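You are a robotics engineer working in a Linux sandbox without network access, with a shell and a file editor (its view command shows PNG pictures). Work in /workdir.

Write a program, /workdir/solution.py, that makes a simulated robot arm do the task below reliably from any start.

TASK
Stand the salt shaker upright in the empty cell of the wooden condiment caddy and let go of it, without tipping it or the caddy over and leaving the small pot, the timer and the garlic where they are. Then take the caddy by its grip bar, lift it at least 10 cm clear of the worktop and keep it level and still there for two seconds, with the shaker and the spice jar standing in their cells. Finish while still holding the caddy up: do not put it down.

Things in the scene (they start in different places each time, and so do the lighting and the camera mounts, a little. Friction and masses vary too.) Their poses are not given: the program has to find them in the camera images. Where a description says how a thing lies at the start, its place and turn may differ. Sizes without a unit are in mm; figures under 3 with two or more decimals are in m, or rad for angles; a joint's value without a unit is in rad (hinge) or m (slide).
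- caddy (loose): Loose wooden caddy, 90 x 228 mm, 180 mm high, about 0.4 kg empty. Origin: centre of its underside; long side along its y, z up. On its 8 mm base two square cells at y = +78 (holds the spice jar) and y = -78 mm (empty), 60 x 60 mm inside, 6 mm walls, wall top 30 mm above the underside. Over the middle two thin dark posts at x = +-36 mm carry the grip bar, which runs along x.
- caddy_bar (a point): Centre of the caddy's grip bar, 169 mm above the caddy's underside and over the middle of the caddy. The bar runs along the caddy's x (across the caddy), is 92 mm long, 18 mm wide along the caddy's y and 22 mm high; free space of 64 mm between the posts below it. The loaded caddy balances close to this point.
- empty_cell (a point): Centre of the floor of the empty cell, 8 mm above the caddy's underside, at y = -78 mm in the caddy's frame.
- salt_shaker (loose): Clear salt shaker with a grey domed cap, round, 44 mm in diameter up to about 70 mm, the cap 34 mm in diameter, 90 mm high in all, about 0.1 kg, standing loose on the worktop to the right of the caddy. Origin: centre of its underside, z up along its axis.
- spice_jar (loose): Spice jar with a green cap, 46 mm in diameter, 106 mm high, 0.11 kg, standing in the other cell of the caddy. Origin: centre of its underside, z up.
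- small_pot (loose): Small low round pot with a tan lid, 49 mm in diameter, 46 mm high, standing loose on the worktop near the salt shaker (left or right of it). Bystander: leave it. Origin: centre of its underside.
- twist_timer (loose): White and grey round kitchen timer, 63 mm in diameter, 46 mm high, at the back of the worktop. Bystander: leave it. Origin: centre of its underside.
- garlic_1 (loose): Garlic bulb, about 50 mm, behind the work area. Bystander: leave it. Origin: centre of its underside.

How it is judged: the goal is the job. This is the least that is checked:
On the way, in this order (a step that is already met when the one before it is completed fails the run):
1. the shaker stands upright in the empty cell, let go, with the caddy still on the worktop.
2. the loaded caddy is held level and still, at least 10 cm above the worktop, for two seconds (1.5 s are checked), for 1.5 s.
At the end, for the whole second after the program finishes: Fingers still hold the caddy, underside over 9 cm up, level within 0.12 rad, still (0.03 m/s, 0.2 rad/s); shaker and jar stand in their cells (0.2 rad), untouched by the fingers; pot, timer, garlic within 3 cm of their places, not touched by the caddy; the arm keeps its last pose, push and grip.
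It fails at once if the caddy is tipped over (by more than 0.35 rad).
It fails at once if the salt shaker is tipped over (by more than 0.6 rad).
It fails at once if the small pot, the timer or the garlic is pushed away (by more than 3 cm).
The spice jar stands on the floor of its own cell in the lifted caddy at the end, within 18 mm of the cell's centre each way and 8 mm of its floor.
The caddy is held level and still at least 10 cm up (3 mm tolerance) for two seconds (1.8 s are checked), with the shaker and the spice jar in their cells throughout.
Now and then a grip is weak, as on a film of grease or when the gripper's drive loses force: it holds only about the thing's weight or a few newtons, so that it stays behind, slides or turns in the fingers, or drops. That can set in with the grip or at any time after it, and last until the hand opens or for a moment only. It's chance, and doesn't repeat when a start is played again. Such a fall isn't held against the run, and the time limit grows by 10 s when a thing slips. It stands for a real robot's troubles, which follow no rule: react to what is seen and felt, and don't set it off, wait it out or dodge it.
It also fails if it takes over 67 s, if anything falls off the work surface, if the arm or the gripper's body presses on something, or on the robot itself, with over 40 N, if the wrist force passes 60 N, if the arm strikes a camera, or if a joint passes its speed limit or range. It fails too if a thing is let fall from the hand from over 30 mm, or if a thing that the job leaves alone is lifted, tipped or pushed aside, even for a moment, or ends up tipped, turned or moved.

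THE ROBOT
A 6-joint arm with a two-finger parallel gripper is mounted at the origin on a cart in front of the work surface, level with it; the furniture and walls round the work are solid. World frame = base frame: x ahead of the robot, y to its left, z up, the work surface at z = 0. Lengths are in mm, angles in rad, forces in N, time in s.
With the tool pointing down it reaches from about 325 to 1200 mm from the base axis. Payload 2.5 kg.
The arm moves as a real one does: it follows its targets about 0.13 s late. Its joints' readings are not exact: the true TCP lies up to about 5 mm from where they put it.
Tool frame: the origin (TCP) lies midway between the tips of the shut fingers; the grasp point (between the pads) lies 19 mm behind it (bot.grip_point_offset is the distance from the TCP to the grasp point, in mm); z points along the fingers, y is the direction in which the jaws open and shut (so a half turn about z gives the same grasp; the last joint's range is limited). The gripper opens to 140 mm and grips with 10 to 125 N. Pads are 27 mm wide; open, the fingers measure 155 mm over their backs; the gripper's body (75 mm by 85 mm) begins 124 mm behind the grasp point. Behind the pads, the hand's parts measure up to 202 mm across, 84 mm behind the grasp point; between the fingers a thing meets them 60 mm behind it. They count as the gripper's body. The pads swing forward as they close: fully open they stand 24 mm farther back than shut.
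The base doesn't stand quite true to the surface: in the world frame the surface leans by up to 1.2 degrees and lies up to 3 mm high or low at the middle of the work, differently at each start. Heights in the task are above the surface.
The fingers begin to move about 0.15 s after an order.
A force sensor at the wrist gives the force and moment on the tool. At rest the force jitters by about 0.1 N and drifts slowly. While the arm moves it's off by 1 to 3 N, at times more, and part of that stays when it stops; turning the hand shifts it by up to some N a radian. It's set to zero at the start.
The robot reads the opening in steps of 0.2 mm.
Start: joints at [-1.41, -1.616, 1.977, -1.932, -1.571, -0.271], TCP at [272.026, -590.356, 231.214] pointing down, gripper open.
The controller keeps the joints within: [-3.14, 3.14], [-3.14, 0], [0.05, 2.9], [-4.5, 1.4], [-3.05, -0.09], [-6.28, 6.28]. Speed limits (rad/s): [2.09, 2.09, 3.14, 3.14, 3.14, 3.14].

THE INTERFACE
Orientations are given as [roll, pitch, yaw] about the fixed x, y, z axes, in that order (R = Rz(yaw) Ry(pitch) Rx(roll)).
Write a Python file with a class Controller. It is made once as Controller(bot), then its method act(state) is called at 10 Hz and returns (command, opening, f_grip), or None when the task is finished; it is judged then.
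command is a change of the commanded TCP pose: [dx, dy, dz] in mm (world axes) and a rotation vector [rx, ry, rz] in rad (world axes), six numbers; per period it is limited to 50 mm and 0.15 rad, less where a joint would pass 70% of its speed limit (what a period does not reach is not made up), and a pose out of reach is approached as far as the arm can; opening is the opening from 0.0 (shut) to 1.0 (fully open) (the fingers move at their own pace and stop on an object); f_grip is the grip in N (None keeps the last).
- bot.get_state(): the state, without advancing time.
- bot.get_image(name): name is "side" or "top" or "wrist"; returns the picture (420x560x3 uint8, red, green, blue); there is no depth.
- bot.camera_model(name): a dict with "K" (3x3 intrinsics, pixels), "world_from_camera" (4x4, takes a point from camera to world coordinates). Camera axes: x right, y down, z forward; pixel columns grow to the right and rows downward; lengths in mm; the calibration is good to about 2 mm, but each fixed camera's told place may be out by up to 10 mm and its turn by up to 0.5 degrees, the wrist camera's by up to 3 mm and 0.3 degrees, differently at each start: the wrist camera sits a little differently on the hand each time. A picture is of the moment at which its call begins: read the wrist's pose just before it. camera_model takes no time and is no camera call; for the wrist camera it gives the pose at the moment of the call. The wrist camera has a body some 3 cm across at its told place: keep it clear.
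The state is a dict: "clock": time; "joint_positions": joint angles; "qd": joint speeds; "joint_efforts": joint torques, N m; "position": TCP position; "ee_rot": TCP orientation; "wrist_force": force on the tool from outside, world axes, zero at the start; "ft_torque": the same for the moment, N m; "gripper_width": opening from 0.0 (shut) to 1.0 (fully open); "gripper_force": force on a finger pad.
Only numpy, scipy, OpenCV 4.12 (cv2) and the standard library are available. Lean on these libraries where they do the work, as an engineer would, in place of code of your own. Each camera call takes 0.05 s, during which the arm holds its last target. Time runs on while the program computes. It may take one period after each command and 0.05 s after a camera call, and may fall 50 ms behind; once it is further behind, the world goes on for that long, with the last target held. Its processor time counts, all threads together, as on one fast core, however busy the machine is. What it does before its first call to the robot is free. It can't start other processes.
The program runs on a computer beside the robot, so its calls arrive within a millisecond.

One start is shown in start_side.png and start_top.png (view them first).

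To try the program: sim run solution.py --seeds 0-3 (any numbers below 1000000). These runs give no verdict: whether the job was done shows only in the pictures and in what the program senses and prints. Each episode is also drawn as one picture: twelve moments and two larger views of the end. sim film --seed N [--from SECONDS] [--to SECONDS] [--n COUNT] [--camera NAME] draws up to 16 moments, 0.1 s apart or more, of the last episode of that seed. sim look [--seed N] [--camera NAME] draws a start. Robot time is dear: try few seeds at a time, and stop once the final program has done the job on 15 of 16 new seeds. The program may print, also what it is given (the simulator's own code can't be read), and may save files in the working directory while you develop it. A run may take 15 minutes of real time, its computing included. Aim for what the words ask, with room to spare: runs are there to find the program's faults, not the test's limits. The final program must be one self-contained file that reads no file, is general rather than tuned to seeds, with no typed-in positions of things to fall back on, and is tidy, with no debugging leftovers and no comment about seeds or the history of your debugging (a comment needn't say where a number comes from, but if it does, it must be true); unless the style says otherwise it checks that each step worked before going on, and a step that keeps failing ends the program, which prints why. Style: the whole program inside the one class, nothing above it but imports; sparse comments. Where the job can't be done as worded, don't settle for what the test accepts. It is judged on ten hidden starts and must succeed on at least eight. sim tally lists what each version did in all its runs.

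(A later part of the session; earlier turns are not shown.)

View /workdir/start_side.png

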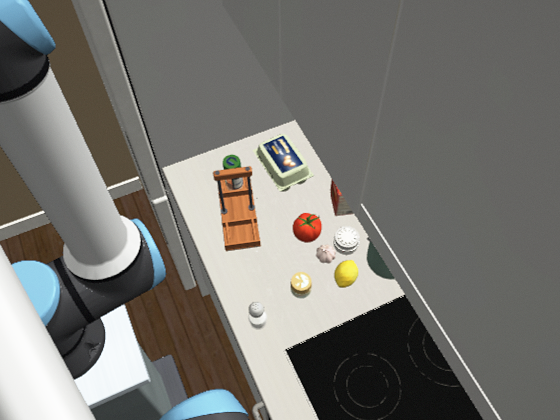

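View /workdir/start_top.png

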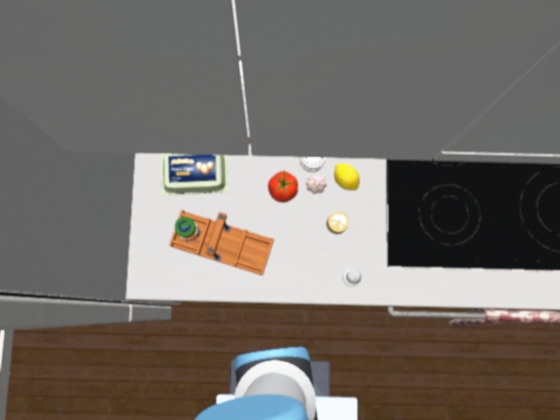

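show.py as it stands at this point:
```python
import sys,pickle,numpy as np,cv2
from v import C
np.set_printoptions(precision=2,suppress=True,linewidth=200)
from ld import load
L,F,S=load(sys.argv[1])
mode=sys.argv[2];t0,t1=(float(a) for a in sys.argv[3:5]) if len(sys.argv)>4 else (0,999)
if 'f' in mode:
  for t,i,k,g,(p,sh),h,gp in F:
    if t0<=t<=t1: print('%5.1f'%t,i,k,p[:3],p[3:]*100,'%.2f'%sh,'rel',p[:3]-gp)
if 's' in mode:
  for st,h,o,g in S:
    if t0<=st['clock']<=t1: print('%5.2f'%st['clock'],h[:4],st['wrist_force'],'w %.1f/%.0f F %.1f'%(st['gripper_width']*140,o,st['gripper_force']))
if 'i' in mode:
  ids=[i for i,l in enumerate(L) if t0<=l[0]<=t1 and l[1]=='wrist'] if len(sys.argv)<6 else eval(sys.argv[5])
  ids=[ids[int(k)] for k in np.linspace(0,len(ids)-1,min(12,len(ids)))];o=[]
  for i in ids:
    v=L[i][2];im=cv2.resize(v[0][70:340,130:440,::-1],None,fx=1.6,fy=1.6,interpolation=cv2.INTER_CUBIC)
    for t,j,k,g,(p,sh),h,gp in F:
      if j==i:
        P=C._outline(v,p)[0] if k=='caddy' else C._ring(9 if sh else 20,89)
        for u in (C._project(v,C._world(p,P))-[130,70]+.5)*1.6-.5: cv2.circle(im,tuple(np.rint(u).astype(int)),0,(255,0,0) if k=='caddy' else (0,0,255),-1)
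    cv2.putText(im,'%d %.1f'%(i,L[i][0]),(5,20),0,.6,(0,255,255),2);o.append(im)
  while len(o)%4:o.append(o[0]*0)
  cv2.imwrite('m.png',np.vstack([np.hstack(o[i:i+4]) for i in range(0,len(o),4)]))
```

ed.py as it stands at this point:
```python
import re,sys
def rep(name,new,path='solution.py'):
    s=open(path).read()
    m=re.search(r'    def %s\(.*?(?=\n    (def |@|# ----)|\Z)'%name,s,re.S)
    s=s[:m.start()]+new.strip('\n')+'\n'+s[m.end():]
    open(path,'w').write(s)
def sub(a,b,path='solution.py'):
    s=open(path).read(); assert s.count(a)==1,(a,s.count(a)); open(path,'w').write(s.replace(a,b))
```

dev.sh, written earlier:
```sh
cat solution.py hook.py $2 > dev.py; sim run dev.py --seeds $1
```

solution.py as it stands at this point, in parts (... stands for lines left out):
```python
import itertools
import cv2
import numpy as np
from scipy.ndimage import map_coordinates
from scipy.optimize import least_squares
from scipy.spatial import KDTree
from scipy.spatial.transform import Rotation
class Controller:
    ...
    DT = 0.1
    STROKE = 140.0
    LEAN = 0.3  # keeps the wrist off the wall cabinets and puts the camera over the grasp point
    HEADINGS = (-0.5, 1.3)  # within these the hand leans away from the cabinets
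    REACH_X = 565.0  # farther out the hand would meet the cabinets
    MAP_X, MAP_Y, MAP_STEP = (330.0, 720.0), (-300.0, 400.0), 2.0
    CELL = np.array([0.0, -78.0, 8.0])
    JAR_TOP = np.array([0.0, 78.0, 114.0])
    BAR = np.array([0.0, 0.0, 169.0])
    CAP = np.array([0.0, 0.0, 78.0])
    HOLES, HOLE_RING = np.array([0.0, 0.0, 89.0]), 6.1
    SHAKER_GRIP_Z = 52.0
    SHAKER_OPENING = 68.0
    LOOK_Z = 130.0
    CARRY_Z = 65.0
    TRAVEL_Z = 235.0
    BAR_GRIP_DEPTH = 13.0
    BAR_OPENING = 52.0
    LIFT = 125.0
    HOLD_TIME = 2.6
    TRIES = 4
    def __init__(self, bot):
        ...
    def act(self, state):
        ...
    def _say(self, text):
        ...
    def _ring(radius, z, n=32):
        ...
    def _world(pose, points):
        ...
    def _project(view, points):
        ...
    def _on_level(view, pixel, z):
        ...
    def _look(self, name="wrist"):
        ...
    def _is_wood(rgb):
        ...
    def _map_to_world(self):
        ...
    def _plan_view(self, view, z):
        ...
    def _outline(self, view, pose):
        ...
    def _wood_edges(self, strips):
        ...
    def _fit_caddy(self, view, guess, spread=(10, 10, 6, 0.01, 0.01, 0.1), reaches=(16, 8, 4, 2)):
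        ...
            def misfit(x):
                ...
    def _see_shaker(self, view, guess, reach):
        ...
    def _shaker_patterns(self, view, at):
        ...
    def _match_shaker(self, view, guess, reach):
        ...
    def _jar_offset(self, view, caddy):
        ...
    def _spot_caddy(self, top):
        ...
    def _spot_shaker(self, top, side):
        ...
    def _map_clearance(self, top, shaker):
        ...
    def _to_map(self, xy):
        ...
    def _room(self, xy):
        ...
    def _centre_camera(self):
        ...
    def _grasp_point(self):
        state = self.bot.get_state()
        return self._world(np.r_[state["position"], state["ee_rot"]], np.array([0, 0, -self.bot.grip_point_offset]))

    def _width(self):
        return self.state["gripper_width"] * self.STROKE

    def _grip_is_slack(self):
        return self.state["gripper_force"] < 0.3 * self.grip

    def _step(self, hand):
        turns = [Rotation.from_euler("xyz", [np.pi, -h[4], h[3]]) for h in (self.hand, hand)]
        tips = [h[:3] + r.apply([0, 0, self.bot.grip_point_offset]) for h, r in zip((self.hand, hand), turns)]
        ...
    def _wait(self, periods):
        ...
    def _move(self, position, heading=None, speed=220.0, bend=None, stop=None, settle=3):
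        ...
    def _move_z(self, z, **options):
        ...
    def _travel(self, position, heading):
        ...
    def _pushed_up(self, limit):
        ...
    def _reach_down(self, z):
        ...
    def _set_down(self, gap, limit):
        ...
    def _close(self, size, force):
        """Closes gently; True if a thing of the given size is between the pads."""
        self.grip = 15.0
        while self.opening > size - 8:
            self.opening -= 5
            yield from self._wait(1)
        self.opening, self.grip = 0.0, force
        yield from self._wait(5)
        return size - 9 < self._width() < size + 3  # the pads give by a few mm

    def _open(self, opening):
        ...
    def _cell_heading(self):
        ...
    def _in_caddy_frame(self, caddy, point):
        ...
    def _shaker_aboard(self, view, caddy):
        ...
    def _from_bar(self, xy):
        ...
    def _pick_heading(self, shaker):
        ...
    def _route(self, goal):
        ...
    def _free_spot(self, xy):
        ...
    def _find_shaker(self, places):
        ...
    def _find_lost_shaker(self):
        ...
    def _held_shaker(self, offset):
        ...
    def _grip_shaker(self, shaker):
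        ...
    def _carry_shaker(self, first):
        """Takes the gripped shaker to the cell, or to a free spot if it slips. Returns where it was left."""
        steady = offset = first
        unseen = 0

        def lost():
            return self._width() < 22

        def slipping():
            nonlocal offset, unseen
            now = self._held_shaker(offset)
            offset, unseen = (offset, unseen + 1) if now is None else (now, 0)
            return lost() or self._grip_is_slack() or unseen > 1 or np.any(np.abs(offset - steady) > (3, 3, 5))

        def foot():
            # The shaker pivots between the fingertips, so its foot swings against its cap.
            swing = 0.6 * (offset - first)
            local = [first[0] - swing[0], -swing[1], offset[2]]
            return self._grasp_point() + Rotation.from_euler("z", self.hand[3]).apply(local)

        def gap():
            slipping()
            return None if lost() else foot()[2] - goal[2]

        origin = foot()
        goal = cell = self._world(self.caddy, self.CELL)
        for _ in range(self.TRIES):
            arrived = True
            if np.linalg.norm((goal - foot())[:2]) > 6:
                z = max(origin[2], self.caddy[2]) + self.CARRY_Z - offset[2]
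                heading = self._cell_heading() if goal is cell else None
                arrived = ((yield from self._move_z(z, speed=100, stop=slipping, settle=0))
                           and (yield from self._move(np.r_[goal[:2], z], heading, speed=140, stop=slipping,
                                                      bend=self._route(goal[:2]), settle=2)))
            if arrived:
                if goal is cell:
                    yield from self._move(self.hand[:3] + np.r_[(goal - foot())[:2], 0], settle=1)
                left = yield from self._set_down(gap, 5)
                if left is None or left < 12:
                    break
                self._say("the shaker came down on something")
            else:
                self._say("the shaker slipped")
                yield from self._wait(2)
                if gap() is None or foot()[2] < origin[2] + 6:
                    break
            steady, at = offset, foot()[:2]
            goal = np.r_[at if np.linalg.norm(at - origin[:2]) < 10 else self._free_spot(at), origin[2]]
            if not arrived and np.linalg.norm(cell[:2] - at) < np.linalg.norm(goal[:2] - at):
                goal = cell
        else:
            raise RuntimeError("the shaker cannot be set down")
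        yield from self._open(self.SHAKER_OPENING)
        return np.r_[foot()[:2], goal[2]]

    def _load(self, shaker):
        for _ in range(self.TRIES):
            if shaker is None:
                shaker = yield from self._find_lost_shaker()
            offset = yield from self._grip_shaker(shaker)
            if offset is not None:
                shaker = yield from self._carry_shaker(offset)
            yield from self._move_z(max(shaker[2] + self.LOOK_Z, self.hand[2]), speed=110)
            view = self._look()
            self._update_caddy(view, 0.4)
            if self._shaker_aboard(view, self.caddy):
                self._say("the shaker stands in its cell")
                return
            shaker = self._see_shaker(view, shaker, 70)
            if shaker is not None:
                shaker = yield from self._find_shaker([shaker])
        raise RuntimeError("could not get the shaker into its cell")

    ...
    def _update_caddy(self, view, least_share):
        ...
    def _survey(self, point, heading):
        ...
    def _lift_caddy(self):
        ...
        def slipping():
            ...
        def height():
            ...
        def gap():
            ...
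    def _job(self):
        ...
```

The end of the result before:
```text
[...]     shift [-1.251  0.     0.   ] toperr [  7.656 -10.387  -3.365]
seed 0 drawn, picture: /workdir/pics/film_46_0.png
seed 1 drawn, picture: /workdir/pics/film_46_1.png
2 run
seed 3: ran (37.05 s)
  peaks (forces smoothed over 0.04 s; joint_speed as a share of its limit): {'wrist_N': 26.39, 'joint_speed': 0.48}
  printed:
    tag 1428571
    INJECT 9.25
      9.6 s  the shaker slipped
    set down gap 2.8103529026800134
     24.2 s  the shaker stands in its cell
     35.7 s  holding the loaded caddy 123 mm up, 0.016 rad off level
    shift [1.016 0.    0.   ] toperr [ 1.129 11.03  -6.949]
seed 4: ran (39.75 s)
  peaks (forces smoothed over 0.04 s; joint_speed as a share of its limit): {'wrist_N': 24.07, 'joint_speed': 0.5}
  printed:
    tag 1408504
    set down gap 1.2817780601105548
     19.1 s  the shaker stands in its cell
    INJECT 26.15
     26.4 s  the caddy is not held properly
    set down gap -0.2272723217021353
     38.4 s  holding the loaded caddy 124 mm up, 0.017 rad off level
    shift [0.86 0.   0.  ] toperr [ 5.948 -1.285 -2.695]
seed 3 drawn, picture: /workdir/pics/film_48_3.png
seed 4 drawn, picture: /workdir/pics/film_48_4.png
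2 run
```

```bash
cd /workdir; python3 show.py 1411665 fs 25.5 30.5 | cut -c1-110; python3 show.py 1411665 fi 35.8 39 | cut -c1-110; sim film --seed 1 --from 36.0 --to 37.2 --n 12 --camera side
```

View /workdir/pics/film_46_1.png

View /workdir/pics/film_46_0.png

```text
 26.5 64 caddy [506.01 156.63  -2.2 ] [ 0.33  1.88 22.36] 0.51 rel [  -3.15    0.28 -155.17]
 26.6 65 caddy [505.75 156.59  -2.19] [ 0.3   2.   22.39] 0.51 rel [  -3.26    0.25 -155.26]
 26.6 66 caddy [505.88 156.58  -2.11] [ 0.25  1.93 22.55] 0.50 rel [  -3.04    0.24 -155.64]
 26.9 67 caddy [505.85 156.62  -2.01] [ 0.33  2.01 22.33] 0.50 rel [  -3.15    0.29 -156.39]
 27.0 68 caddy [505.92 156.61  -2.11] [ 0.3   1.89 22.5 ] 0.49 rel [  -3.21    0.27 -156.06]
 27.1 69 caddy [505.9  156.63  -2.1 ] [ 0.31  1.93 22.5 ] 0.50 rel [  -3.26    0.28 -155.28]
 27.3 70 caddy [505.83 156.68  -1.98] [ 0.33  1.93 22.32] 0.49 rel [  -3.34    0.35 -154.39]
 27.4 71 caddy [505.87 156.62  -2.07] [ 0.31  1.91 22.36] 0.49 rel [  -3.28    0.26 -153.65]
 27.6 72 caddy [505.81 156.56  -2.21] [ 0.27  2.02 22.38] 0.50 rel [  -3.34    0.21 -153.  ]
 27.8 73 caddy [505.91 156.6   -2.04] [ 0.26  1.94 22.55] 0.49 rel [  -3.26    0.27 -152.04]
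 27.9 74 caddy [505.84 156.58  -2.14] [ 0.28  1.98 22.32] 0.49 rel [  -3.33    0.26 -151.33]
 28.1 75 caddy [505.88 156.59  -2.11] [ 0.29  1.9  22.41] 0.50 rel [  -3.26    0.25 -150.48]
 28.2 76 caddy [505.59 156.54  -2.05] [ 0.31  2.12 22.45] 0.50 rel [  -3.54    0.2  -149.61]
 28.4 77 caddy [505.81 156.64  -1.89] [ 0.34  1.98 22.56] 0.49 rel [  -3.36    0.31 -148.68]
 28.5 78 caddy [505.99 156.63  -2.01] [ 0.32  1.88 22.35] 0.48 rel [  -3.17    0.29 -148.01]
 28.6 79 caddy [505.94 156.56  -2.07] [ 0.31  1.92 22.36] 0.49 rel [  -3.23    0.25 -147.27]
 28.8 80 caddy [505.87 156.56  -2.11] [ 0.27  1.98 22.34] 0.48 rel [  -3.28    0.23 -146.49]
25.50 [509.03 156.34 152.83   0.22] [0.41 1.57 0.41] w 37.3/32 F 0.0
25.60 [509.03 156.34 152.83   0.22] [0.46 1.82 0.6 ] w 32.2/27 F 0.0
25.70 [509.03 156.34 152.83   0.22] [0.52 1.67 0.48] w 27.2/22 F 0.0
25.80 [509.03 156.34 152.83   0.22] [0.5  1.75 0.51] w 22.2/17 F 0.0
25.90 [509.03 156.34 152.83   0.22] [0.19 2.36 0.49] w 17.7/12 F 14.7
26.00 [509.03 156.34 152.83   0.22] [0.26 1.47 1.27] w 17.7/7 F 14.8
26.10 [509.03 156.34 152.83   0.22] [0.85 1.32 2.08] w 16.2/0 F 88.6
26.20 [509.03 156.34 152.83   0.22] [1.41 1.69 0.43] w 17.7/0 F 20.3
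26.30 [509.03 156.34 152.83   0.22] [1.38 1.65 0.62] w 17.7/0 F 16.3
26.40 [509.03 156.34 152.83   0.22] [1.56 1.74 0.59] w 17.7/0 F 16.2
26.50 [509.03 156.34 152.83   0.22] [1.33 1.72 0.55] w 17.7/0 F 16.2
26.65 [509.03 156.34 154.64   0.22] [ 0.82  1.03 -0.77] w 17.7/0 F 16.1
26.85 [509.03 156.34 153.84   0.22] [-0.81  1.01  1.5 ] w 17.7/0 F 15.7
27.00 [509.03 156.34 153.04   0.22] [0.18 1.55 2.03] w 17.7/0 F 16.0
27.15 [509.03 156.34 152.24   0.22] [0.21 1.16 1.9 ] w 17.7/0 F 16.3
27.30 [509.03 156.34 151.44   0.22] [0.14 1.5  1.83] w 17.7/0 F 16.8
27.45 [509.03 156.34 150.64   0.22] [0.21 1.81 1.36] w 17.7/0 F 17.2
27.60 [509.03 156.34 149.84   0.22] [0.21 1.55 1.81] w 17.7/0 F 16.3
27.75 [509.03 156.34 149.04   0.22] [-0.11  1.68  2.06] w 17.7/0 F 16.3
27.90 [509.03 156.34 148.24   0.22] [0.17 1.54 1.82] w 17.7/0 F 16.2
28.05 [509.03 156.34 147.44   0.22] [0.39 1.74 1.94] w 17.8/0 F 16.2
28.20 [509.03 156.34 146.64   0.22] [0.33 1.8  1.88] w 17.8/0 F 16.2
28.35 [509.03 156.34 145.84   0.22] [0.71 1.3  1.85] w 17.8/0 F 16.2
28.50 [509.03 156.34 145.04   0.22] [0.78 1.23 2.22] w 17.8/0 F 16.2
28.65 [509.03 156.34 144.24   0.22] [0.06 0.87 2.05] w 17.8/0 F 16.2
28.80 [509.03 156.34 143.44   0.22] [0.32 1.43 1.96] w 17.8/0 F 16.2
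28.95 [509.03 156.34 144.11   0.22] [1.47 1.55 0.15] w 17.8/0 F 16.1
29.05 [509.03 156.34 144.11   0.22] [ 1.27  1.33 -1.11] w 17.8/26 F 15.9
29.15 [509.03 156.34 144.11   0.22] [0.62 2.08 0.12] w 25.1/34 F 0.0
29.25 [509.03 156.34 144.11   0.22] [0.5  2.02 0.26] w 33.2/42 F 0.0
29.35 [509.03 156.34 144.11   0.22] [0.47 1.85 0.05] w 41.1/50 F 0.0
29.45 [509.03 156.34 144.11   0.22] [0.54 2.04 0.28] w 49.1/52 F 0.0
29.55 [509.03 156.34 144.11   0.22] [0.52 2.09 0.3 ] w 52.0/52 F 0.0
29.65 [509.03 156.34 144.11   0.22] [0.47 2.05 0.14] w 52.0/52 F 0.0
29.75 [509.03 156.34 144.11   0.22] [0.64 2.   0.31] w 52.0/52 F 0.0
29.85 [509.03 156.34 148.61   0.22] [ 0.91  1.92 -0.27] w 52.0/52 F 0.0
29.95 [509.03 156.34 161.22   0.22] [ 1.08  1.86 -1.36] w 52.0/52 F 0.0
30.05 [509.03 156.34 179.44   0.22] [-0.01  2.12  0.21] w 52.0/52 F 0.0
30.15 [509.03 156.34 199.67   0.22] [-0.32  1.61  0.32] w 52.0/52 F 0.0
30.25 [509.03 156.34 217.89   0.22] [-0.36  2.34  1.69] w 52.0/52 F 0.0
30.35 [509.03 156.34 230.5    0.22] [2.01 1.24 1.05] w 52.0/52 F 0.0
30.45 [509.03 156.34 235.     0.22] [1.18 1.71 1.58] w 52.0/52 F 0.0
 35.9 91 caddy [504.89 155.38  64.99] [-0.14  2.31 22.78] 0.49 rel [  -3.84   -0.69 -157.33]
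 36.0 92 caddy [504.92 155.37  79.42] [-0.16  2.3  22.8 ] 0.49 rel [  -3.82   -0.69 -157.4 ]
 36.1 93 caddy [504.96 155.27  92.58] [ 0.45  2.29 22.86] 0.49 rel [  -3.82   -0.79 -157.5 ]
 36.3 94 caddy [504.99 155.28 103.75] [ 0.46  2.27 22.86] 0.49 rel [  -3.81   -0.78 -157.52]
 36.5 95 caddy [501.73 160.38  99.27] [ 3.39  1.55 22.74] 0.42 rel [  -7.48    4.34 -171.1 ]
 36.5 96 caddy [501.59 158.41  50.79] [ 2.2   1.36 22.64] 0.32 rel [  -7.63    2.37 -221.91]
 36.6 97 caddy [495.41 149.18  -2.23] [ 0.59  0.75 27.89] 0.45 rel [ -13.99   -6.85 -277.75]
 36.8 98 caddy [494.95 148.95  -2.41] [ 0.57  1.92 27.99] 0.53 rel [ -14.22   -7.11 -274.95]
 37.0 99 caddy [494.9  148.91  -2.19] [ 0.94  1.78 28.2 ] 0.52 rel [ -14.29   -7.14 -273.57]
 38.9 101 caddy [494.11 148.58  -2.31] [ 1.1   1.76 29.32] 0.89 rel [ -15.69   -6.77 -237.33]
picture: /workdir/pics/part_0_1.png
```

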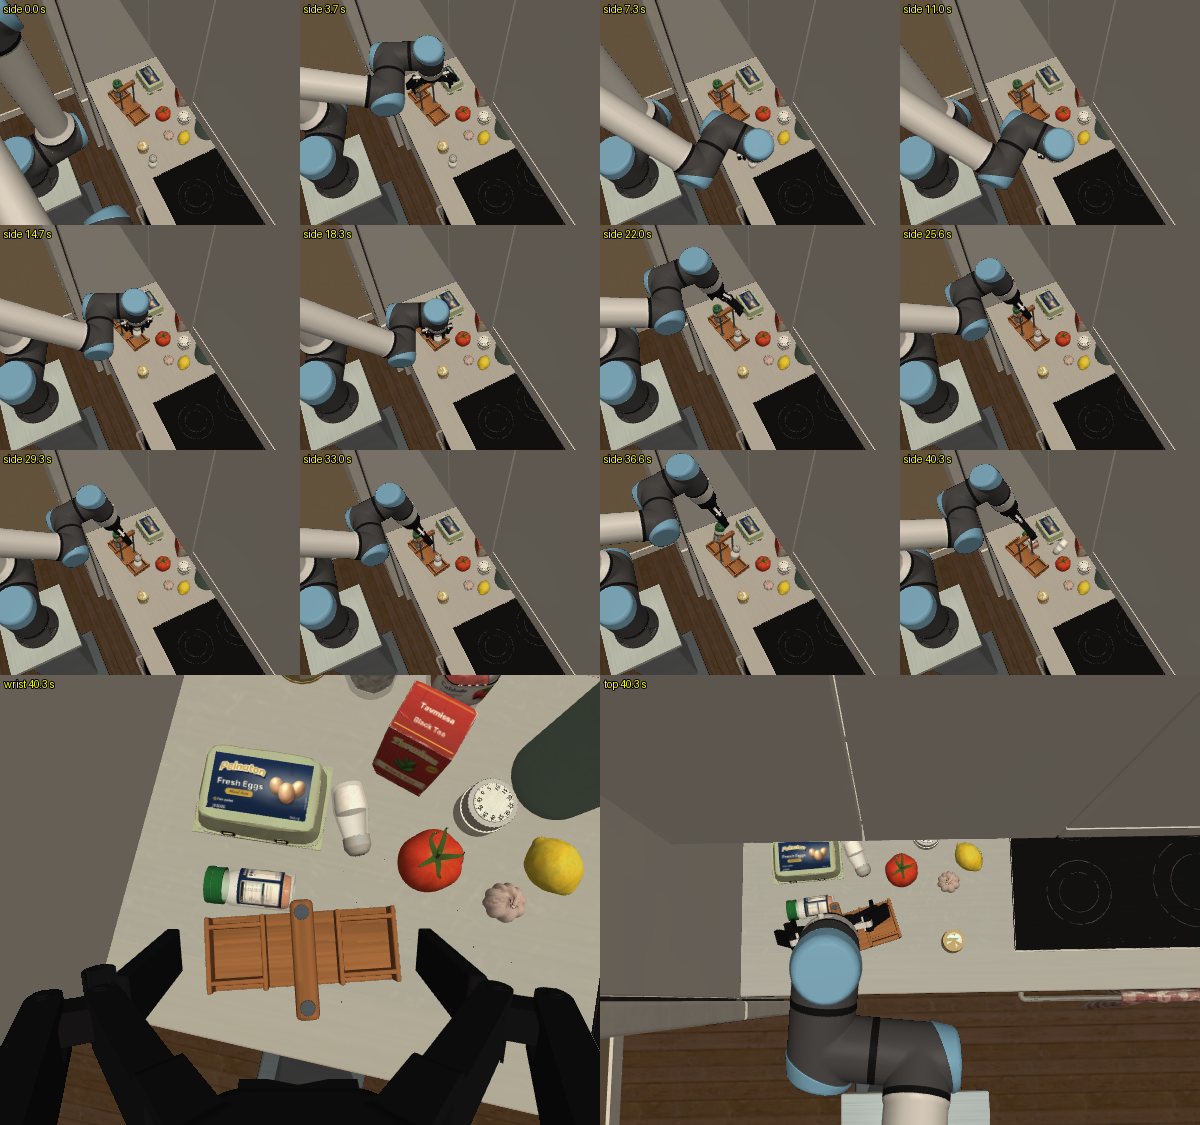

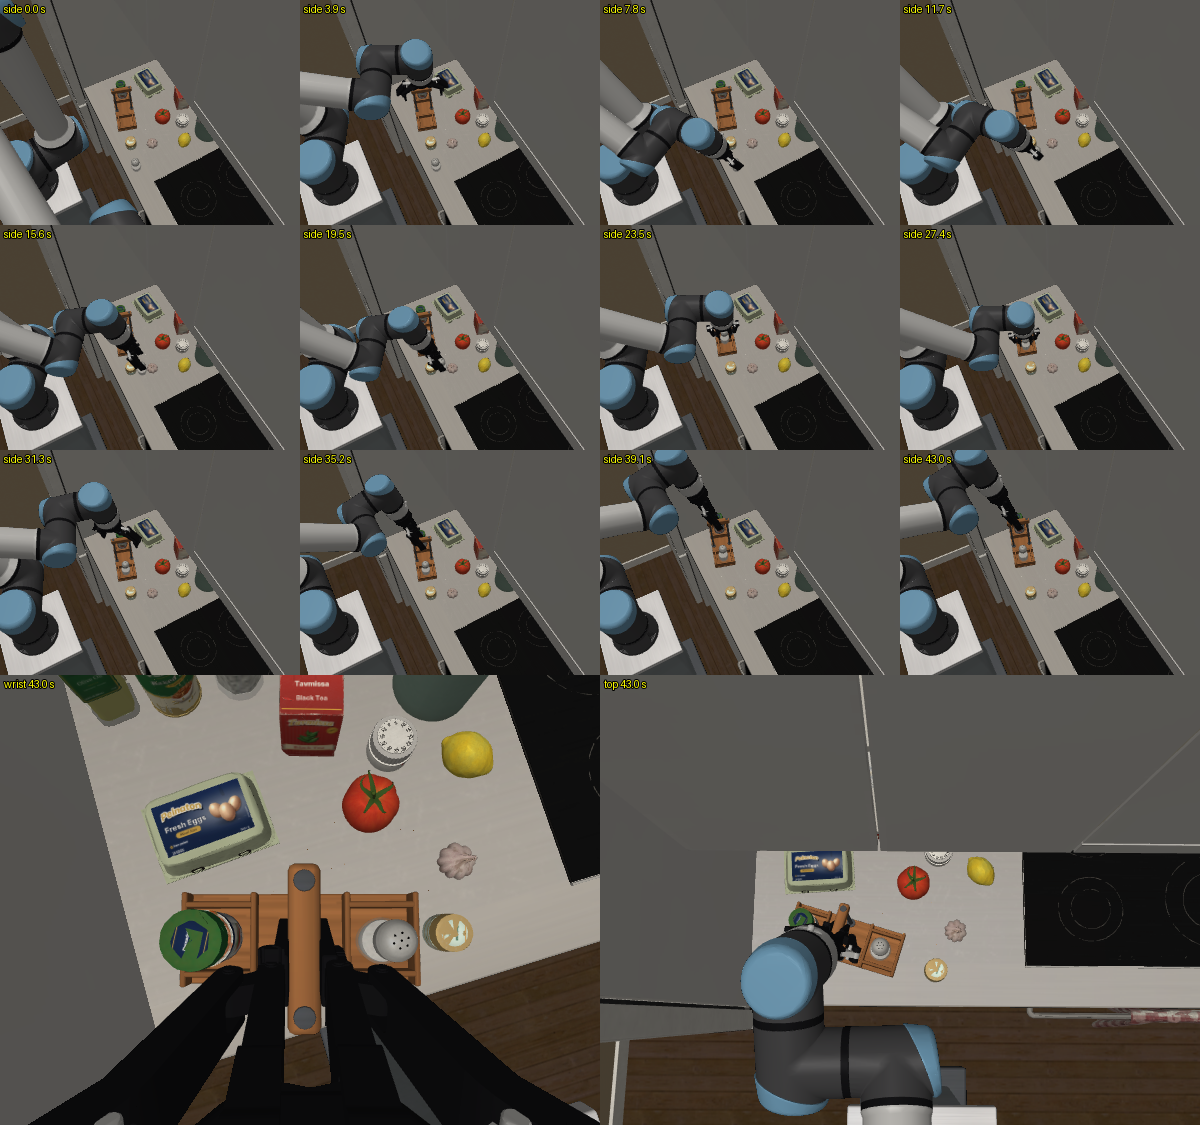

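```bash
cd /workdir; cat > e9.py <<'E'
from ed import *
sub('''        return size - 9 < self._width() < size + 3  # the pads give by a few mm
''','''        return size - 9 < self._width() < size + 4 and not self._grip_is_slack()
''')
sub("True if a thing of the given size is between the pads.","True if a thing of about the given size is firmly between the pads.")
sub('''        steady = offset = first
        unseen = 0
''','''        steady = offset = first
        unseen, warned = 0, False
''')
sub('''            return lost() or self._grip_is_slack() or unseen > 1 or np.any(np.abs(offset - steady) > (3, 3, 5))
''','''            doubtful = not warned and (self._grip_is_slack() or unseen > 1)
            return lost() or doubtful or np.any(np.abs(offset - steady) > (3, 3, 5))
''')
sub("steady, at = offset, foot()[:2]","steady, warned, at = offset, True, foot()[:2]")
sub('''        for _ in range(self.TRIES):
            arrived = True''','''        for _ in range(2 * self.TRIES):
            arrived = True''')
sub('''        for _ in range(self.TRIES):
            if self.hand[2] < self.TRAVEL_Z - 20:
                yield from self._move_z(self.TRAVEL_Z, settle=0)
            self.opening''','''        for _ in range(self.TRIES):
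            yield from self._rise()
            self.opening''')
rep('_travel','''
    def _rise(self):
        if self.hand[2] < self.TRAVEL_Z - 20:
            yield from self._move_z(self.TRAVEL_Z, settle=0)

    def _travel(self, position, heading):
        """Goes to a place at a height that clears the grip bar."""
        yield from self._rise()
        yield from self._move(np.r_[position[:2], self.TRAVEL_Z], heading, settle=4)
''')
E
python3 e9.py; cat > inj.py <<'E'
_H=Controller
class Controller(_H):
    n_c=0;once=False
    def _carry_shaker(s,*a):
        s.n_c+=1;keep=s.caddy
        if s.tag==1418772 and s.n_c==1: s.caddy=s.caddy+[14,0,0,0,0,0]
        r=yield from super()._carry_shaker(*a);s.caddy=keep
        if s.tag==1411665 and s.n_c==1: r=r+[0,-150,0]
        return r
    def _grip_is_slack(s):
        if s.tag==1411665 and s.n_c==1 and s.hand[1]>0 and s.grip==16: return True
        return super()._grip_is_slack()
    def _lift_caddy(s):
        if s.tag==1411665: raise RuntimeError('test over')
        return (yield from super()._lift_caddy())
    def _see_caddy(s):pass
    def act(s,st):
        if s.tag==1418772 and not s.once and s.hand[2]>275: s.once=True;s._grip_is_slack=lambda:s.hand[2]>275 and not s.__dict__.pop('_grip_is_slack') is None
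        return super().act(st)
E
sh dev.sh 0-1 inj.py; cat solution.py
```

```text
seed 0: ran (45.5 s)
  peaks (forces smoothed over 0.04 s; joint_speed as a share of its limit): {'wrist_N': 16.51, 'joint_speed': 0.48}
  printed:
    tag 1418772
    set down gap 0.7619128913715398
     20.1 s  the shaker stands in its cell
     28.9 s  the caddy is not held properly
    set down gap -0.15929069068889046
     44.1 s  holding the loaded caddy 124 mm up, 0.016 rad off level
    shift [1.642 0.    0.   ] toperr [-7.079  1.162 -0.405]
seed 1: ran (45.3 s)
  peaks (forces smoothed over 0.04 s; joint_speed as a share of its limit): {'wrist_N': 19.2, 'joint_speed': 0.32}
  printed:
    tag 1411665
     13.1 s  the shaker slipped
    set down gap -0.9860783694852202
     30.7 s  no good grip on the shaker
     36.1 s  no good grip on the shaker
     41.6 s  no good grip on the shaker
     44.0 s  giving up: could not get the shaker into its cell
    shift [-1.173  0.     0.   ] toperr [  7.656 -10.387  -3.365]
seed 0 drawn, picture: /workdir/pics/film_50_0.png
seed 1 drawn, picture: /workdir/pics/film_50_1.png
2 run
import itertools

import cv2
import numpy as np
from scipy.ndimage import map_coordinates
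from scipy.optimize import least_squares
from scipy.spatial import KDTree
from scipy.spatial.transform import Rotation


class Controller:
    """Stands the salt shaker in the caddy, then lifts the caddy and holds it up.

    A hand pose is [x, y, z of the grasp point, heading of the tool's x axis, lean], a thing's pose
    [x, y, z, roll, pitch, yaw], a view (picture, 3x4 projection). Lengths are in mm.
    """

    DT = 0.1
    STROKE = 140.0
    LEAN = 0.3  # keeps the wrist off the wall cabinets and puts the camera over the grasp point
    HEADINGS = (-0.5, 1.3)  # within these the hand leans away from the cabinets
    REACH_X = 565.0  # farther out the hand would meet the cabinets
    MAP_X, MAP_Y, MAP_STEP = (330.0, 720.0), (-300.0, 400.0), 2.0

    CELL = np.array([0.0, -78.0, 8.0])
    JAR_TOP = np.array([0.0, 78.0, 114.0])
    BAR = np.array([0.0, 0.0, 169.0])
    CAP = np.array([0.0, 0.0, 78.0])
    HOLES, HOLE_RING = np.array([0.0, 0.0, 89.0]), 6.1

    SHAKER_GRIP_Z = 52.0
    SHAKER_OPENING = 68.0
    LOOK_Z = 130.0
    CARRY_Z = 65.0
    TRAVEL_Z = 235.0
    BAR_GRIP_DEPTH = 13.0
    BAR_OPENING = 52.0
    LIFT = 125.0
    HOLD_TIME = 2.6
    TRIES = 4

    def __init__(self, bot):
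        cv2.setNumThreads(1)
        boxes = [((-45, 45), (-114, 114), (0, 8)), ((-46, 46), (-8, 8), (159, 179))]
        boxes += [((-45, 45), (y - 3, y + 3), (8, 30)) for y in (-111, -45, 45, 111)]
        boxes += [((-36, 36), (y - 33, y + 33), (8, 30)) for y in (-78, 78)]
        self.caddy_parts = [np.array(list(itertools.product(*b)), float) for b in boxes]
        self.bot = bot
        self.state = bot.get_state()
        self.hand = np.r_[self._grasp_point(), self.state["ee_rot"][2], 0.0]
        self.home = self.hand[:3]
        self.opening, self.grip = self.STROKE, 20.0
        self.recent_push = []
        self.camera_shift = np.zeros(3)
        self.caddy = self.clearance = self.top_error = None
        self.job = self._job()

    def act(self, state):
        self.state = state
        self.recent_push = self.recent_push[-4:] + [state["wrist_force"][2]]
        try:
            command = next(self.job, None)
        except RuntimeError as error:
            self._say(f"giving up: {error}")
            return None
        return None if command is None else (command, self.opening / self.STROKE, self.grip)

    def _say(self, text):
        print(f"{self.state['clock']:5.1f} s  {text}")

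    # ---- geometry

    @staticmethod
    def _ring(radius, z, n=32):
        a = np.arange(n) * 2 * np.pi / n
        return np.c_[radius * np.cos(a), radius * np.sin(a), np.full(n, z)]

    @staticmethod
    def _world(pose, points):
        return points @ Rotation.from_euler("xyz", pose[3:]).as_matrix().T + pose[:3]

    @staticmethod
    def _project(view, points):
        h = points @ view[1][:, :3].T + view[1][:, 3]
        return h[..., :2] / h[..., 2:]

    @staticmethod
    def _on_level(view, pixel, z):
        p = view[1]
        h = np.linalg.solve(np.c_[p[:, :2], p[:, 2] * z + p[:, 3]], np.r_[pixel, 1.0])
        return np.r_[h[:2] / h[2], z]

    # ---- vision

    def _look(self, name="wrist"):
        model = self.bot.camera_model(name)
        from_world = np.linalg.inv(model["world_from_camera"])[:3]
        if name == "wrist":
            from_world[:, 3] += self.camera_shift
        return self.bot.get_image(name), np.asarray(model["K"]) @ from_world

    @staticmethod
    def _is_wood(rgb):
        r, g, b = np.moveaxis(rgb.astype(np.float32), -1, 0)
        return (r > 30) & (b < 0.62 * r) & (g > 0.4 * r) & (g < 0.78 * r)

    def _map_to_world(self):
        return np.array([[0, self.MAP_STEP, self.MAP_X[0]], [self.MAP_STEP, 0, self.MAP_Y[0]]])

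    def _plan_view(self, view, z):
        size = [int(np.ptp(r) / self.MAP_STEP) for r in (self.MAP_Y, self.MAP_X)]
        warp = view[1] @ np.vstack([self._map_to_world(), [0, 0, z], [0, 0, 1]])
        return cv2.warpPerspective(view[0], warp, size, flags=cv2.INTER_LINEAR | cv2.WARP_INVERSE_MAP)

    def _outline(self, view, pose):
        """Model points on the caddy's outer outline, and their normals in the picture."""
        points, normals, hulls = [], [], []
        for part in self.caddy_parts:
            pixels = self._project(view, self._world(pose, part))
            a = cv2.convexHull(pixels.astype(np.float32), returnPoints=False).ravel()
            b = np.roll(a, -1)
            side = pixels[b] - pixels[a]
            length = np.linalg.norm(side, axis=1) + 1e-9
            normal = np.c_[side[:, 1], -side[:, 0]] / length[:, None]
            hulls.append((normal, np.sum(normal * pixels[a], axis=1)))
            ends = np.cumsum(length)
            along = np.arange(1.0, ends[-1], 2.5)
            k = np.searchsorted(ends, along)
            back = ((ends[k] - along) / length[k])[:, None]
            points.append(part[a[k]] * back + part[b[k]] * (1 - back))
            normals.append(normal[k])
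        points, normals = np.vstack(points), np.vstack(normals)
        beside = self._project(view, self._world(pose, points)) + normals
        keep = np.all((beside > 4) & (beside < np.array(view[0].shape[1::-1]) - 5), axis=1)
        for normal, offset in hulls:
            keep &= np.any(beside @ normal.T > offset, axis=1)
        return points[keep], normals[keep]

    def _wood_edges(self, strips):
        step = strips[:, 2:, 2] - strips[:, :-2, 2]
        inside = np.roll(self._is_wood(strips), 4, axis=1)[:, 1:-1]
        outside = np.roll(~self._is_wood(strips), -4, axis=1)[:, 1:-1]
        return step * (inside & outside) / 10

    def _fit_caddy(self, view, guess, spread=(10, 10, 6, 0.01, 0.01, 0.1), reaches=(16, 8, 4, 2)):
        """Fits the caddy's outline to the wood's edges. Returns the pose and the share that agrees."""
        free = np.asarray(spread) > 0
        scale = np.diag(spread)[:, free]
        x, share = np.zeros(free.sum()), 0.0
        picture = view[0].astype(np.float32)
        for reach in reaches:
            pose = guess + scale @ x
            points, normals = self._outline(view, pose)
            if len(points) < 15:
                return guess, 0.0
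            pixels = self._project(view, self._world(pose, points))
            steps = np.arange(-reach - 2.5, reach + 2.6, 0.5)
            grid = (pixels[:, None] + steps[:, None] * normals[:, None]).astype(np.float32)
            strength = self._wood_edges(cv2.remap(picture, grid, None, cv2.INTER_LINEAR))[:, 3:-3]
            rows = np.arange(len(points))
            k = strength[:, 1:-1].argmax(axis=1) + 1
            before, peak, after = (strength[rows, k + i] for i in (-1, 0, 1))
            found = (peak > 1) & (peak >= np.maximum(before, after))
            if found.sum() < 15:
                return guess, 0.0
            shift = steps[k + 4] + 0.25 * (after - before) / np.maximum(2 * peak - before - after, 1e-3)
            goal = (np.sum(pixels * normals, axis=1) + shift)[found]
            points, normals = points[found], normals[found]

            def misfit(x):
                seen = self._project(view, self._world(guess + scale @ x, points))
                return np.r_[np.sum(seen * normals, axis=1) - goal, x]

            result = least_squares(misfit, x, loss="cauchy", f_scale=max(0.5, reach / 5), max_nfev=8)
            x = result.x
            share = np.sum(np.abs(result.fun[:len(points)]) < 1.0) / len(rows)
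        return guess + scale @ x, share

    def _see_shaker(self, view, guess, reach):
        """The upright shaker's position near a guess, from the ring of six holes in its cap, or None."""
        top = guess + self.HOLES
        centre, aside = self._project(view, np.array([top, top + [self.HOLE_RING, 0, 0]]))
        ring = np.linalg.norm(aside - centre)
        half = ring * (reach / self.HOLE_RING + 2)
        (u0, v0), (u1, v1) = (np.maximum(centre + h, 0).astype(int) for h in (-half, half))
        grey = view[0][v0:v1, u0:u1].astype(np.float32).mean(axis=2)
        if min(grey.shape) < 4 * ring:
            return None
        grey = cv2.GaussianBlur(cv2.resize(grey, None, fx=3, fy=3, interpolation=cv2.INTER_CUBIC), (0, 0), 1.5)
        size = 2 * int(0.9 * ring + 2) + 1
        filled = cv2.morphologyEx(grey, cv2.MORPH_CLOSE, np.ones((size, size)))
        depth = (filled - grey) / (filled + 30)
        v, u = np.nonzero((depth == cv2.dilate(depth, np.ones((size, size)))) & (depth > 0.02))
        if len(u) < 7:
            return None
        spots = np.c_[u, v]
        distance, nearest = KDTree(spots).query(spots, 7)
        radius = distance[:, 1:].mean(axis=1)
        flaw = (np.ptp(distance[:, 1:], axis=1) + 3 * np.linalg.norm(spots[nearest].mean(axis=1) - spots, axis=1)) / radius
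        flaw[np.abs(radius / (3 * ring) - 1) > 0.25] = np.inf
        if flaw.min() > 0.45:
            return None
        holes = []
        for spot in spots[nearest[flaw.argmin(), 1:]].astype(float):
            patch = cv2.getRectSubPix(depth, (size, size), spot)
            m = cv2.moments(np.maximum(patch - 0.4 * patch[size // 2, size // 2], 0))
            pixel = (spot - size // 2 + np.array([m["m10"], m["m01"]]) / m["m00"] - 1) / 3 + (u0, v0)
            holes.append(self._on_level(view, pixel, top[2]))
        middle = np.mean(holes, axis=0)
        camera = -np.linalg.solve(view[1][:, :3], view[1][:, 3])
        scale = self.HOLE_RING / np.linalg.norm(holes - middle, axis=1).mean()
        return camera + (middle - camera) * scale - self.HOLES

    def _shaker_patterns(self, view, at):
        """Orthonormal pictures that span the shaker's look in any light, their mask and their corner."""
        # Slices from the bottom up: radius, height, (salt's side, salt's top, cap, slope of the dome).
        slices = [(19.5, z, (1, 0, 0, 0)) for z in range(5, 40, 5)] + [(19.5, 40, (0, 1, 0, 0))]
        slices += [(17, z, (0, 0, 1, 0)) for z in (72, 76)]
        slices += [(17 * np.cos(a), 80 + 10 * np.sin(a), (0, 0, 1, np.sin(a))) for a in np.arange(0, 1.4, 0.2)]
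        rings = self._project(view, np.array([self._ring(r, z, 24) for r, z, _ in slices]) + at)
        corner = np.floor(rings.min(axis=(0, 1))).astype(int) - 3
        size = np.ceil(rings.max(axis=(0, 1))).astype(int) + 4 - corner
        layers = np.zeros((3 * size[1], 3 * size[0], 4), np.float32)
        for ring, (_, _, value) in zip(rings, slices):
            cv2.fillConvexPoly(layers, np.rint(3 * (ring - corner) + 1).astype(np.int32), value)
        layers = cv2.GaussianBlur(cv2.resize(layers, size, interpolation=cv2.INTER_AREA), (0, 0), 0.7)
        side, top, cap, slope = np.moveaxis(layers, 2, 0)
        mask = cv2.dilate((side + top + cap > 0.1).astype(np.float32), np.ones((3, 3)), iterations=2)
        v, u = np.indices(mask.shape)
        patterns = np.array([mask, side, top, cap, slope, cap * u, cap * v]) * mask
        patterns = np.linalg.qr(patterns.reshape(len(patterns), -1).T)[0].T.reshape(patterns.shape)
        return patterns.astype(np.float32), mask, corner

    def _match_shaker(self, view, guess, reach):
        """The best place for the shaker near a guess, and the share of the contrast it explains."""
        patterns, mask, corner = self._shaker_patterns(view, guess)
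        cap = guess + self.CAP
        pixel, aside = self._project(view, np.array([cap, cap + [reach, 0, 0]]))
        margin = int(np.linalg.norm(aside - pixel)) + 1
        u0, v0 = np.maximum(corner - margin, 0)
        u1, v1 = np.maximum(corner + mask.shape[::-1] + margin, 0)
        patch = view[0][v0:v1, u0:u1].astype(np.float32)
        if np.any(np.less(patch.shape[:2], mask.shape)):
            return guess, 0.0
        grey = patch.mean(axis=2) / (np.median(patch) + 1) - 1
        energy = [cv2.matchTemplate(grey, p, cv2.TM_CCORR) ** 2 for p in patterns]
        contrast = cv2.matchTemplate(grey ** 2, mask, cv2.TM_CCORR) - energy[0]
        scores = sum(energy[1:]) / (contrast + 0.015 ** 2 * mask.sum())
        # The shaker is grey and leaves the surroundings of its outline as bright as the worktop.
        colour = np.ptp(patch, axis=2) / (patch.max(axis=2) + 1)
        rim = mask - cv2.erode(mask, np.ones((3, 3)), borderValue=0)
        scores -= 4 * np.maximum(cv2.matchTemplate(colour - np.median(colour), mask / mask.sum(), cv2.TM_CCORR), 0)
        scores -= 2 * cv2.matchTemplate(np.abs(grey), rim / rim.sum(), cv2.TM_CCORR)
        _, score, _, best = cv2.minMaxLoc(scores)
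        pixel += np.add(best, (u0, v0)) - corner
        return self._on_level(view, pixel, cap[2]) - self.CAP, score

    def _jar_offset(self, view, caddy):
        """How far the jar's green cap is from the middle of its cell."""
        top = self._world(caddy, self.JAR_TOP)
        area = np.zeros(view[0].shape[:2], np.uint8)
        cv2.fillConvexPoly(area, self._project(view, top + self._ring(45, 0)).astype(np.int32), 255)
        green = cv2.inRange(cv2.cvtColor(view[0], cv2.COLOR_RGB2HSV), (45, 100, 30), (80, 255, 255)) & area
        if np.count_nonzero(green) < 0.04 * np.count_nonzero(area) + 1:
            return np.inf
        centre, _ = cv2.minEnclosingCircle(cv2.findNonZero(green))
        return np.linalg.norm(self._on_level(view, centre, top[2]) - top)

    def _spot_caddy(self, top):
        plan = self._plan_view(top, 20)
        wood = self._is_wood(plan) & (plan[..., 0] > 0.5 * np.median(plan))
        wood = cv2.morphologyEx(wood.astype(np.uint8), cv2.MORPH_CLOSE, np.ones((5, 5)))
        wood = cv2.morphologyEx(wood, cv2.MORPH_OPEN, np.ones((3, 3)))
        blobs = cv2.findContours(wood, cv2.RETR_EXTERNAL, cv2.CHAIN_APPROX_SIMPLE)[0]
        for blob in sorted(blobs, key=cv2.contourArea, reverse=True)[:3]:
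            m = cv2.moments(cv2.convexHull(blob))
            if m["m00"] * self.MAP_STEP ** 2 < 8000:
                break
            centre = self._map_to_world() @ [m["m10"] / m["m00"], m["m01"] / m["m00"], 1]
< truncated lines 304-427 >
... """Lowers what is held until it bears on something. Returns the gap that was left then.

        `gap` measures the thing's height above its support, and is None once it has left the hand.
        """
        touched = self._pushed_up(limit)
        step, spare = 0.0, 11.0
        while True:
            ahead = self._grasp_point()[2] - self.hand[2]
            left = gap()
            if left is None or touched() or spare < 0:
                break
            step = min(step + 4, np.interp(left - ahead, (6, 12, 28, 55), (0.8, 2.2, 2.2, 14)))
            spare -= step * (left < 4)
            yield self._step(self.hand - [0, 0, step, 0, 0])
        yield self._step(np.r_[self.hand[:2], self._grasp_point()[2], self.hand[3:]])
        return left

    def _close(self, size, force):
        """Closes gently; True if a thing of about the given size is firmly between the pads."""
        self.grip = 15.0
        while self.opening > size - 8:
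            self.opening -= 5
            yield from self._wait(1)
        self.opening, self.grip = 0.0, force
        yield from self._wait(5)
        return size - 9 < self._width() < size + 4 and not self._grip_is_slack()

    def _open(self, opening):
        self.opening = self._width()
        while self.opening < opening:
            self.opening = min(self.opening + 8, opening)
            yield from self._wait(1)
        yield from self._wait(3)
        if self._width() < opening - 6:
            raise RuntimeError("the fingers did not open")

    # ---- the shaker

    def _cell_heading(self):
        return min(self.caddy[5] + np.pi / 2, self.HEADINGS[1])

    def _in_caddy_frame(self, caddy, point):
        return Rotation.from_euler("xyz", caddy[3:]).inv().apply(point - caddy[:3])

    def _shaker_aboard(self, view, caddy):
        """Whether the shaker stands upright in its cell."""
        shaker = self._see_shaker(view, self._world(caddy, self.CELL), 20)
        if shaker is None:
            return False
        holes = self._on_level(view, self._project(view, shaker + self.HOLES), self._world(caddy, self.CELL + self.HOLES)[2])
        return np.all(np.abs(self._in_caddy_frame(caddy, holes) - self.CELL)[:2] < 13)

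    def _from_bar(self, xy):
        """Horizontal distance from the grip bar."""
        c, s = np.cos(self.caddy[5]), np.sin(self.caddy[5])
        x, y = np.moveaxis((xy - self.caddy[:2]) @ np.array([[c, -s], [s, c]]), -1, 0)
        return np.hypot(np.maximum(np.abs(x) - 46, 0), y)

    def _pick_heading(self, shaker):
        """The heading that leaves the fingers most room."""
        if self._from_bar(shaker[:2]) < 115:
            return self._cell_heading()
        headings = np.linspace(*self.HEADINGS, 19)
        jaws = np.c_[-np.sin(headings), np.cos(headings)] * (self.SHAKER_OPENING / 2 + 5)
        room = np.minimum(self._room(shaker[:2] + jaws), self._room(shaker[:2] - jaws))
        return headings[np.argmax(np.minimum(room, 32) - 3 * np.abs(headings - self._cell_heading()))]

    def _route(self, goal):
        """The bend of a short way to the goal that passes over bare worktop where it can."""
        start = self.hand[:2]
        bends = (start + goal) / 2 + np.array(list(itertools.product(range(-200, 201, 20), range(-80, 21, 20))))
        t = np.linspace(0, 1, 40)[:, None, None]
        ways = (1 - t) ** 2 * start + 2 * t * (1 - t) * bends + t ** 2 * goal
        cost = np.linalg.norm(np.diff(ways, axis=0), axis=2) * (1 + 0.3 * np.maximum(30 - self._room(ways[1:]), 0))
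        trespass = np.maximum(ways[..., 0] - self.REACH_X, 0) + np.maximum(76 - self._from_bar(ways), 0)
        return bends[np.argmin(cost.sum(axis=0) + 1000 * trespass.sum(axis=0))]

    def _free_spot(self, xy):
        """The nearest place on the worktop where the shaker can be put down and gripped again."""
        if self._room(xy[None])[0] > 25:
            return xy
        spots = xy + np.array(list(itertools.product(range(-200, 201, 8), repeat=2)))
        good = (self._room(spots) > 34) & (self._from_bar(spots) > 115) & (spots[:, 0] < self.REACH_X)
        if not good.any():
            raise RuntimeError("there is no free place to put the shaker down")
        return min(spots[good], key=lambda spot: np.linalg.norm(spot - xy))

    def _find_shaker(self, places):
        """Looks closely at each likely place; leaves the hand above the shaker."""
        self.opening = self.SHAKER_OPENING
        for guess in places:
            heading = self._pick_heading(guess)
            if np.linalg.norm(self.hand[:2] - guess[:2]) > 25:
                yield from self._travel(guess, heading)
            yield from self._move(guess + [0, 0, self.LOOK_Z], heading)
            shaker = self._see_shaker(self._look(), guess, 30)
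            if shaker is not None:
                return shaker
        return None

    def _find_lost_shaker(self):
        """Clears the fixed cameras' view and searches again."""
        yield from self._travel(self.home, 0.0)
        top = self._look("top")
        places = self._spot_shaker(top, self._look("side"))
        if places:
            self.clearance = self._map_clearance(top, places[0])
        shaker = yield from self._find_shaker([p + self.top_error for p in places])
        if shaker is None:
            raise RuntimeError("the shaker is nowhere to be seen standing on the worktop")
        return shaker

    def _held_shaker(self, offset):
        """The held shaker's place relative to the grasp point, given the last one; None if unseen."""
        turn = Rotation.from_euler("z", self.bot.get_state()["ee_rot"][2])
        grasp = self._grasp_point()
        shaker = self._see_shaker(self._look(), grasp + turn.apply(offset), 15)
        return None if shaker is None else turn.inv().apply(shaker - grasp)

    def _grip_shaker(self, shaker):
        """Returns the gripped shaker's place relative to the grasp point, or None with the hand open."""
        height = self.SHAKER_GRIP_Z + (6 if self._from_bar(shaker[:2]) < 115 else 0)
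        yield from self._move(np.r_[shaker[:2], self.hand[2]], settle=1)
        if not (yield from self._reach_down(shaker[2] + height)):
            self._say("the fingers met something on the way down to the shaker")
            return None
        gripped = yield from self._close(41, 16)
        offset = self._held_shaker(np.array([0, 0, -height])) if gripped else None
        if offset is None:
            self._say("no good grip on the shaker")
            yield from self._open(self.SHAKER_OPENING)
        return offset

    def _carry_shaker(self, first):
        """Takes the gripped shaker to the cell, or to a free spot if it slips. Returns where it was left."""
        steady = offset = first
        unseen, warned = 0, False

        def lost():
            return self._width() < 22

        def slipping():
            nonlocal offset, unseen
            now = self._held_shaker(offset)
            offset, unseen = (offset, unseen + 1) if now is None else (now, 0)
            doubtful = not warned and (self._grip_is_slack() or unseen > 1)
            return lost() or doubtful or np.any(np.abs(offset - steady) > (3, 3, 5))

        def foot():
            # The shaker pivots between the fingertips, so its foot swings against its cap.
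            swing = 0.6 * (offset - first)
            local = [first[0] - swing[0], -swing[1], offset[2]]
            return self._grasp_point() + Rotation.from_euler("z", self.hand[3]).apply(local)

        def gap():
            slipping()
            return None if lost() else foot()[2] - goal[2]

        origin = foot()
        goal = cell = self._world(self.caddy, self.CELL)
        for _ in range(2 * self.TRIES):
            arrived = True
            if np.linalg.norm((goal - foot())[:2]) > 6:
                z = max(origin[2], self.caddy[2]) + self.CARRY_Z - offset[2]
                heading = self._cell_heading() if goal is cell else None
                arrived = ((yield from self._move_z(z, speed=100, stop=slipping, settle=0))
                           and (yield from self._move(np.r_[goal[:2], z], heading, speed=140, stop=slipping,
                                                      bend=self._route(goal[:2]), settle=2)))
            if arrived:
                if goal is cell:
                    yield from self._move(self.hand[:3] + np.r_[(goal - foot())[:2], 0], settle=1)
                left = yield from self._set_down(gap, 5)
                if left is None or left < 12:
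                    break
                self._say("the shaker came down on something")
            else:
                self._say("the shaker slipped")
                yield from self._wait(2)
                if gap() is None or foot()[2] < origin[2] + 6:
                    break
            steady, warned, at = offset, True, foot()[:2]
            goal = np.r_[at if np.linalg.norm(at - origin[:2]) < 10 else self._free_spot(at), origin[2]]
            if not arrived and np.linalg.norm(cell[:2] - at) < np.linalg.norm(goal[:2] - at):
                goal = cell
        else:
            raise RuntimeError("the shaker cannot be set down")
        yield from self._open(self.SHAKER_OPENING)
        return np.r_[foot()[:2], goal[2]]

    def _load(self, shaker):
        for _ in range(self.TRIES):
            if shaker is None:
                shaker = yield from self._find_lost_shaker()
            offset = yield from self._grip_shaker(shaker)
            if offset is not None:
                shaker = yield from self._carry_shaker(offset)
            yield from self._move_z(max(shaker[2] + self.LOOK_Z, self.hand[2]), speed=110)
            view = self._look()
            self._update_caddy(view, 0.4)
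            if self._shaker_aboard(view, self.caddy):
                self._say("the shaker stands in its cell")
                return
            shaker = self._see_shaker(view, shaker, 70)
            if shaker is not None:
                shaker = yield from self._find_shaker([shaker])
        raise RuntimeError("could not get the shaker into its cell")

    # ---- the caddy

    def _update_caddy(self, view, least_share):
        pose, share = self._fit_caddy(view, self.caddy)
        if share > least_share:
            self.caddy = pose
        return share > least_share

    def _survey(self, point, heading):
        """Measures the caddy from above one of its points."""
        for _ in range(self.TRIES):
            yield from self._rise()
            self.opening = self.STROKE
            yield from self._travel(self._world(self.caddy, point), heading)
            self._centre_camera()
            view = self._look()
            if self._update_caddy(view, 0.35):
                return view
            self.caddy = self._fit_caddy(view, self.caddy, (30, 30, 6, 0.01, 0.01, 0.3), (40, 25, 12, 6))[0]
        raise RuntimeError("the wrist camera cannot make out the caddy")

    def _lift_caddy(self):
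        """One try at lifting the caddy and holding it; lets go again unless that worked."""
        bar = self._world(self.caddy, self.BAR)
        self.opening = self.BAR_OPENING
        yield from self._move(np.r_[bar[:2], self.hand[2]], self.caddy[5], settle=4)
        if not (yield from self._reach_down(bar[2] - self.BAR_GRIP_DEPTH)):
            self._say("the fingers met something on the way down to the bar")
            return False
        if not (yield from self._close(18, 90)):
            self._say("no good grip on the bar")
            yield from self._open(self.BAR_OPENING)
            return False
        self._update_caddy(self._look(), 0.25)
        first = offset = self.caddy - np.r_[self._grasp_point(), 0, 0, 0]
        view, pose, unseen = None, self.caddy, 0

        def slipping():
            nonlocal offset, view, pose, unseen
            grasp = np.r_[self._grasp_point(), 0, 0, 0]
            view = self._look()
            fitted, share = self._fit_caddy(view, grasp + offset, (5, 5, 10, 0.02, 0.02, 0.05), (8, 4, 2))
            offset, unseen = (fitted - grasp, 0) if share > 0.25 else (offset, unseen + 1)
            pose = grasp + offset
            return (self._width() < 7 or self._grip_is_slack() or unseen > 2 or first[2] - offset[2] > 6
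                    or np.linalg.norm((offset - first)[3:5]) > 0.07)

        def height():
            base = self.caddy_parts[0]
            return (self._world(pose, base) - self._world(self.caddy, base))[:, 2].min()

        def gap():
            slipping()
            return None if self._width() < 7 else height()

        if (yield from self._move_z(self.hand[2] + self.LIFT, speed=100, stop=slipping)):
            since, still, loaded = self.state["clock"], pose, []
            for _ in range(60):
                yield from self._wait(1)
                if slipping():
                    break
                if np.any(np.abs(pose - still)[:3] > 3) or height() < 105:
                    since, still = self.state["clock"], pose
                loaded.append(self._jar_offset(view, pose) < 20 and self._shaker_aboard(view, pose))
                if self.state["clock"] - since > self.HOLD_TIME and np.mean(loaded[-8:]) > 0.5:
                    self._say(f"holding the loaded caddy {height():.0f} mm up, "
                              f"{np.linalg.norm(pose[3:5]):.3f} rad off level")
                    return True
        self._say("the caddy is not held properly")
        yield from self._set_down(gap, 10)
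        yield from self._open(self.BAR_OPENING)
        return False

    # ---- the job

    def _job(self):
        for _ in range(self.TRIES):
            top = self._look("top")
            self.caddy, places = self._spot_caddy(top), self._spot_shaker(top, self._look("side"))
            if self.caddy is not None and places:
                break
            yield from self._wait(1)
        else:
            raise RuntimeError("the fixed cameras do not show both the caddy and the shaker")
        self.clearance = self._map_clearance(top, places[0])
        from_top = self.caddy
        yield from self._survey(self.CELL, self._cell_heading())
        self.top_error = (self.caddy - from_top)[:3]
        yield from self._load((yield from self._find_shaker([p + self.top_error for p in places])))
        for _ in range(self.TRIES):
            view = yield from self._survey(self.BAR, self.caddy[5])
            if self._jar_offset(view, self.caddy) > 20:
                raise RuntimeError("the spice jar is not in its cell")
            if not self._shaker_aboard(view, self.caddy):
                view = yield from self._survey(self.CELL, self._cell_heading())
                if not self._shaker_aboard(view, self.caddy):
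                    yield from self._load(None)
                yield from self._survey(self.BAR, self.caddy[5])
            if (yield from self._lift_caddy()):
                return
        raise RuntimeError("could not hold the caddy up")
```

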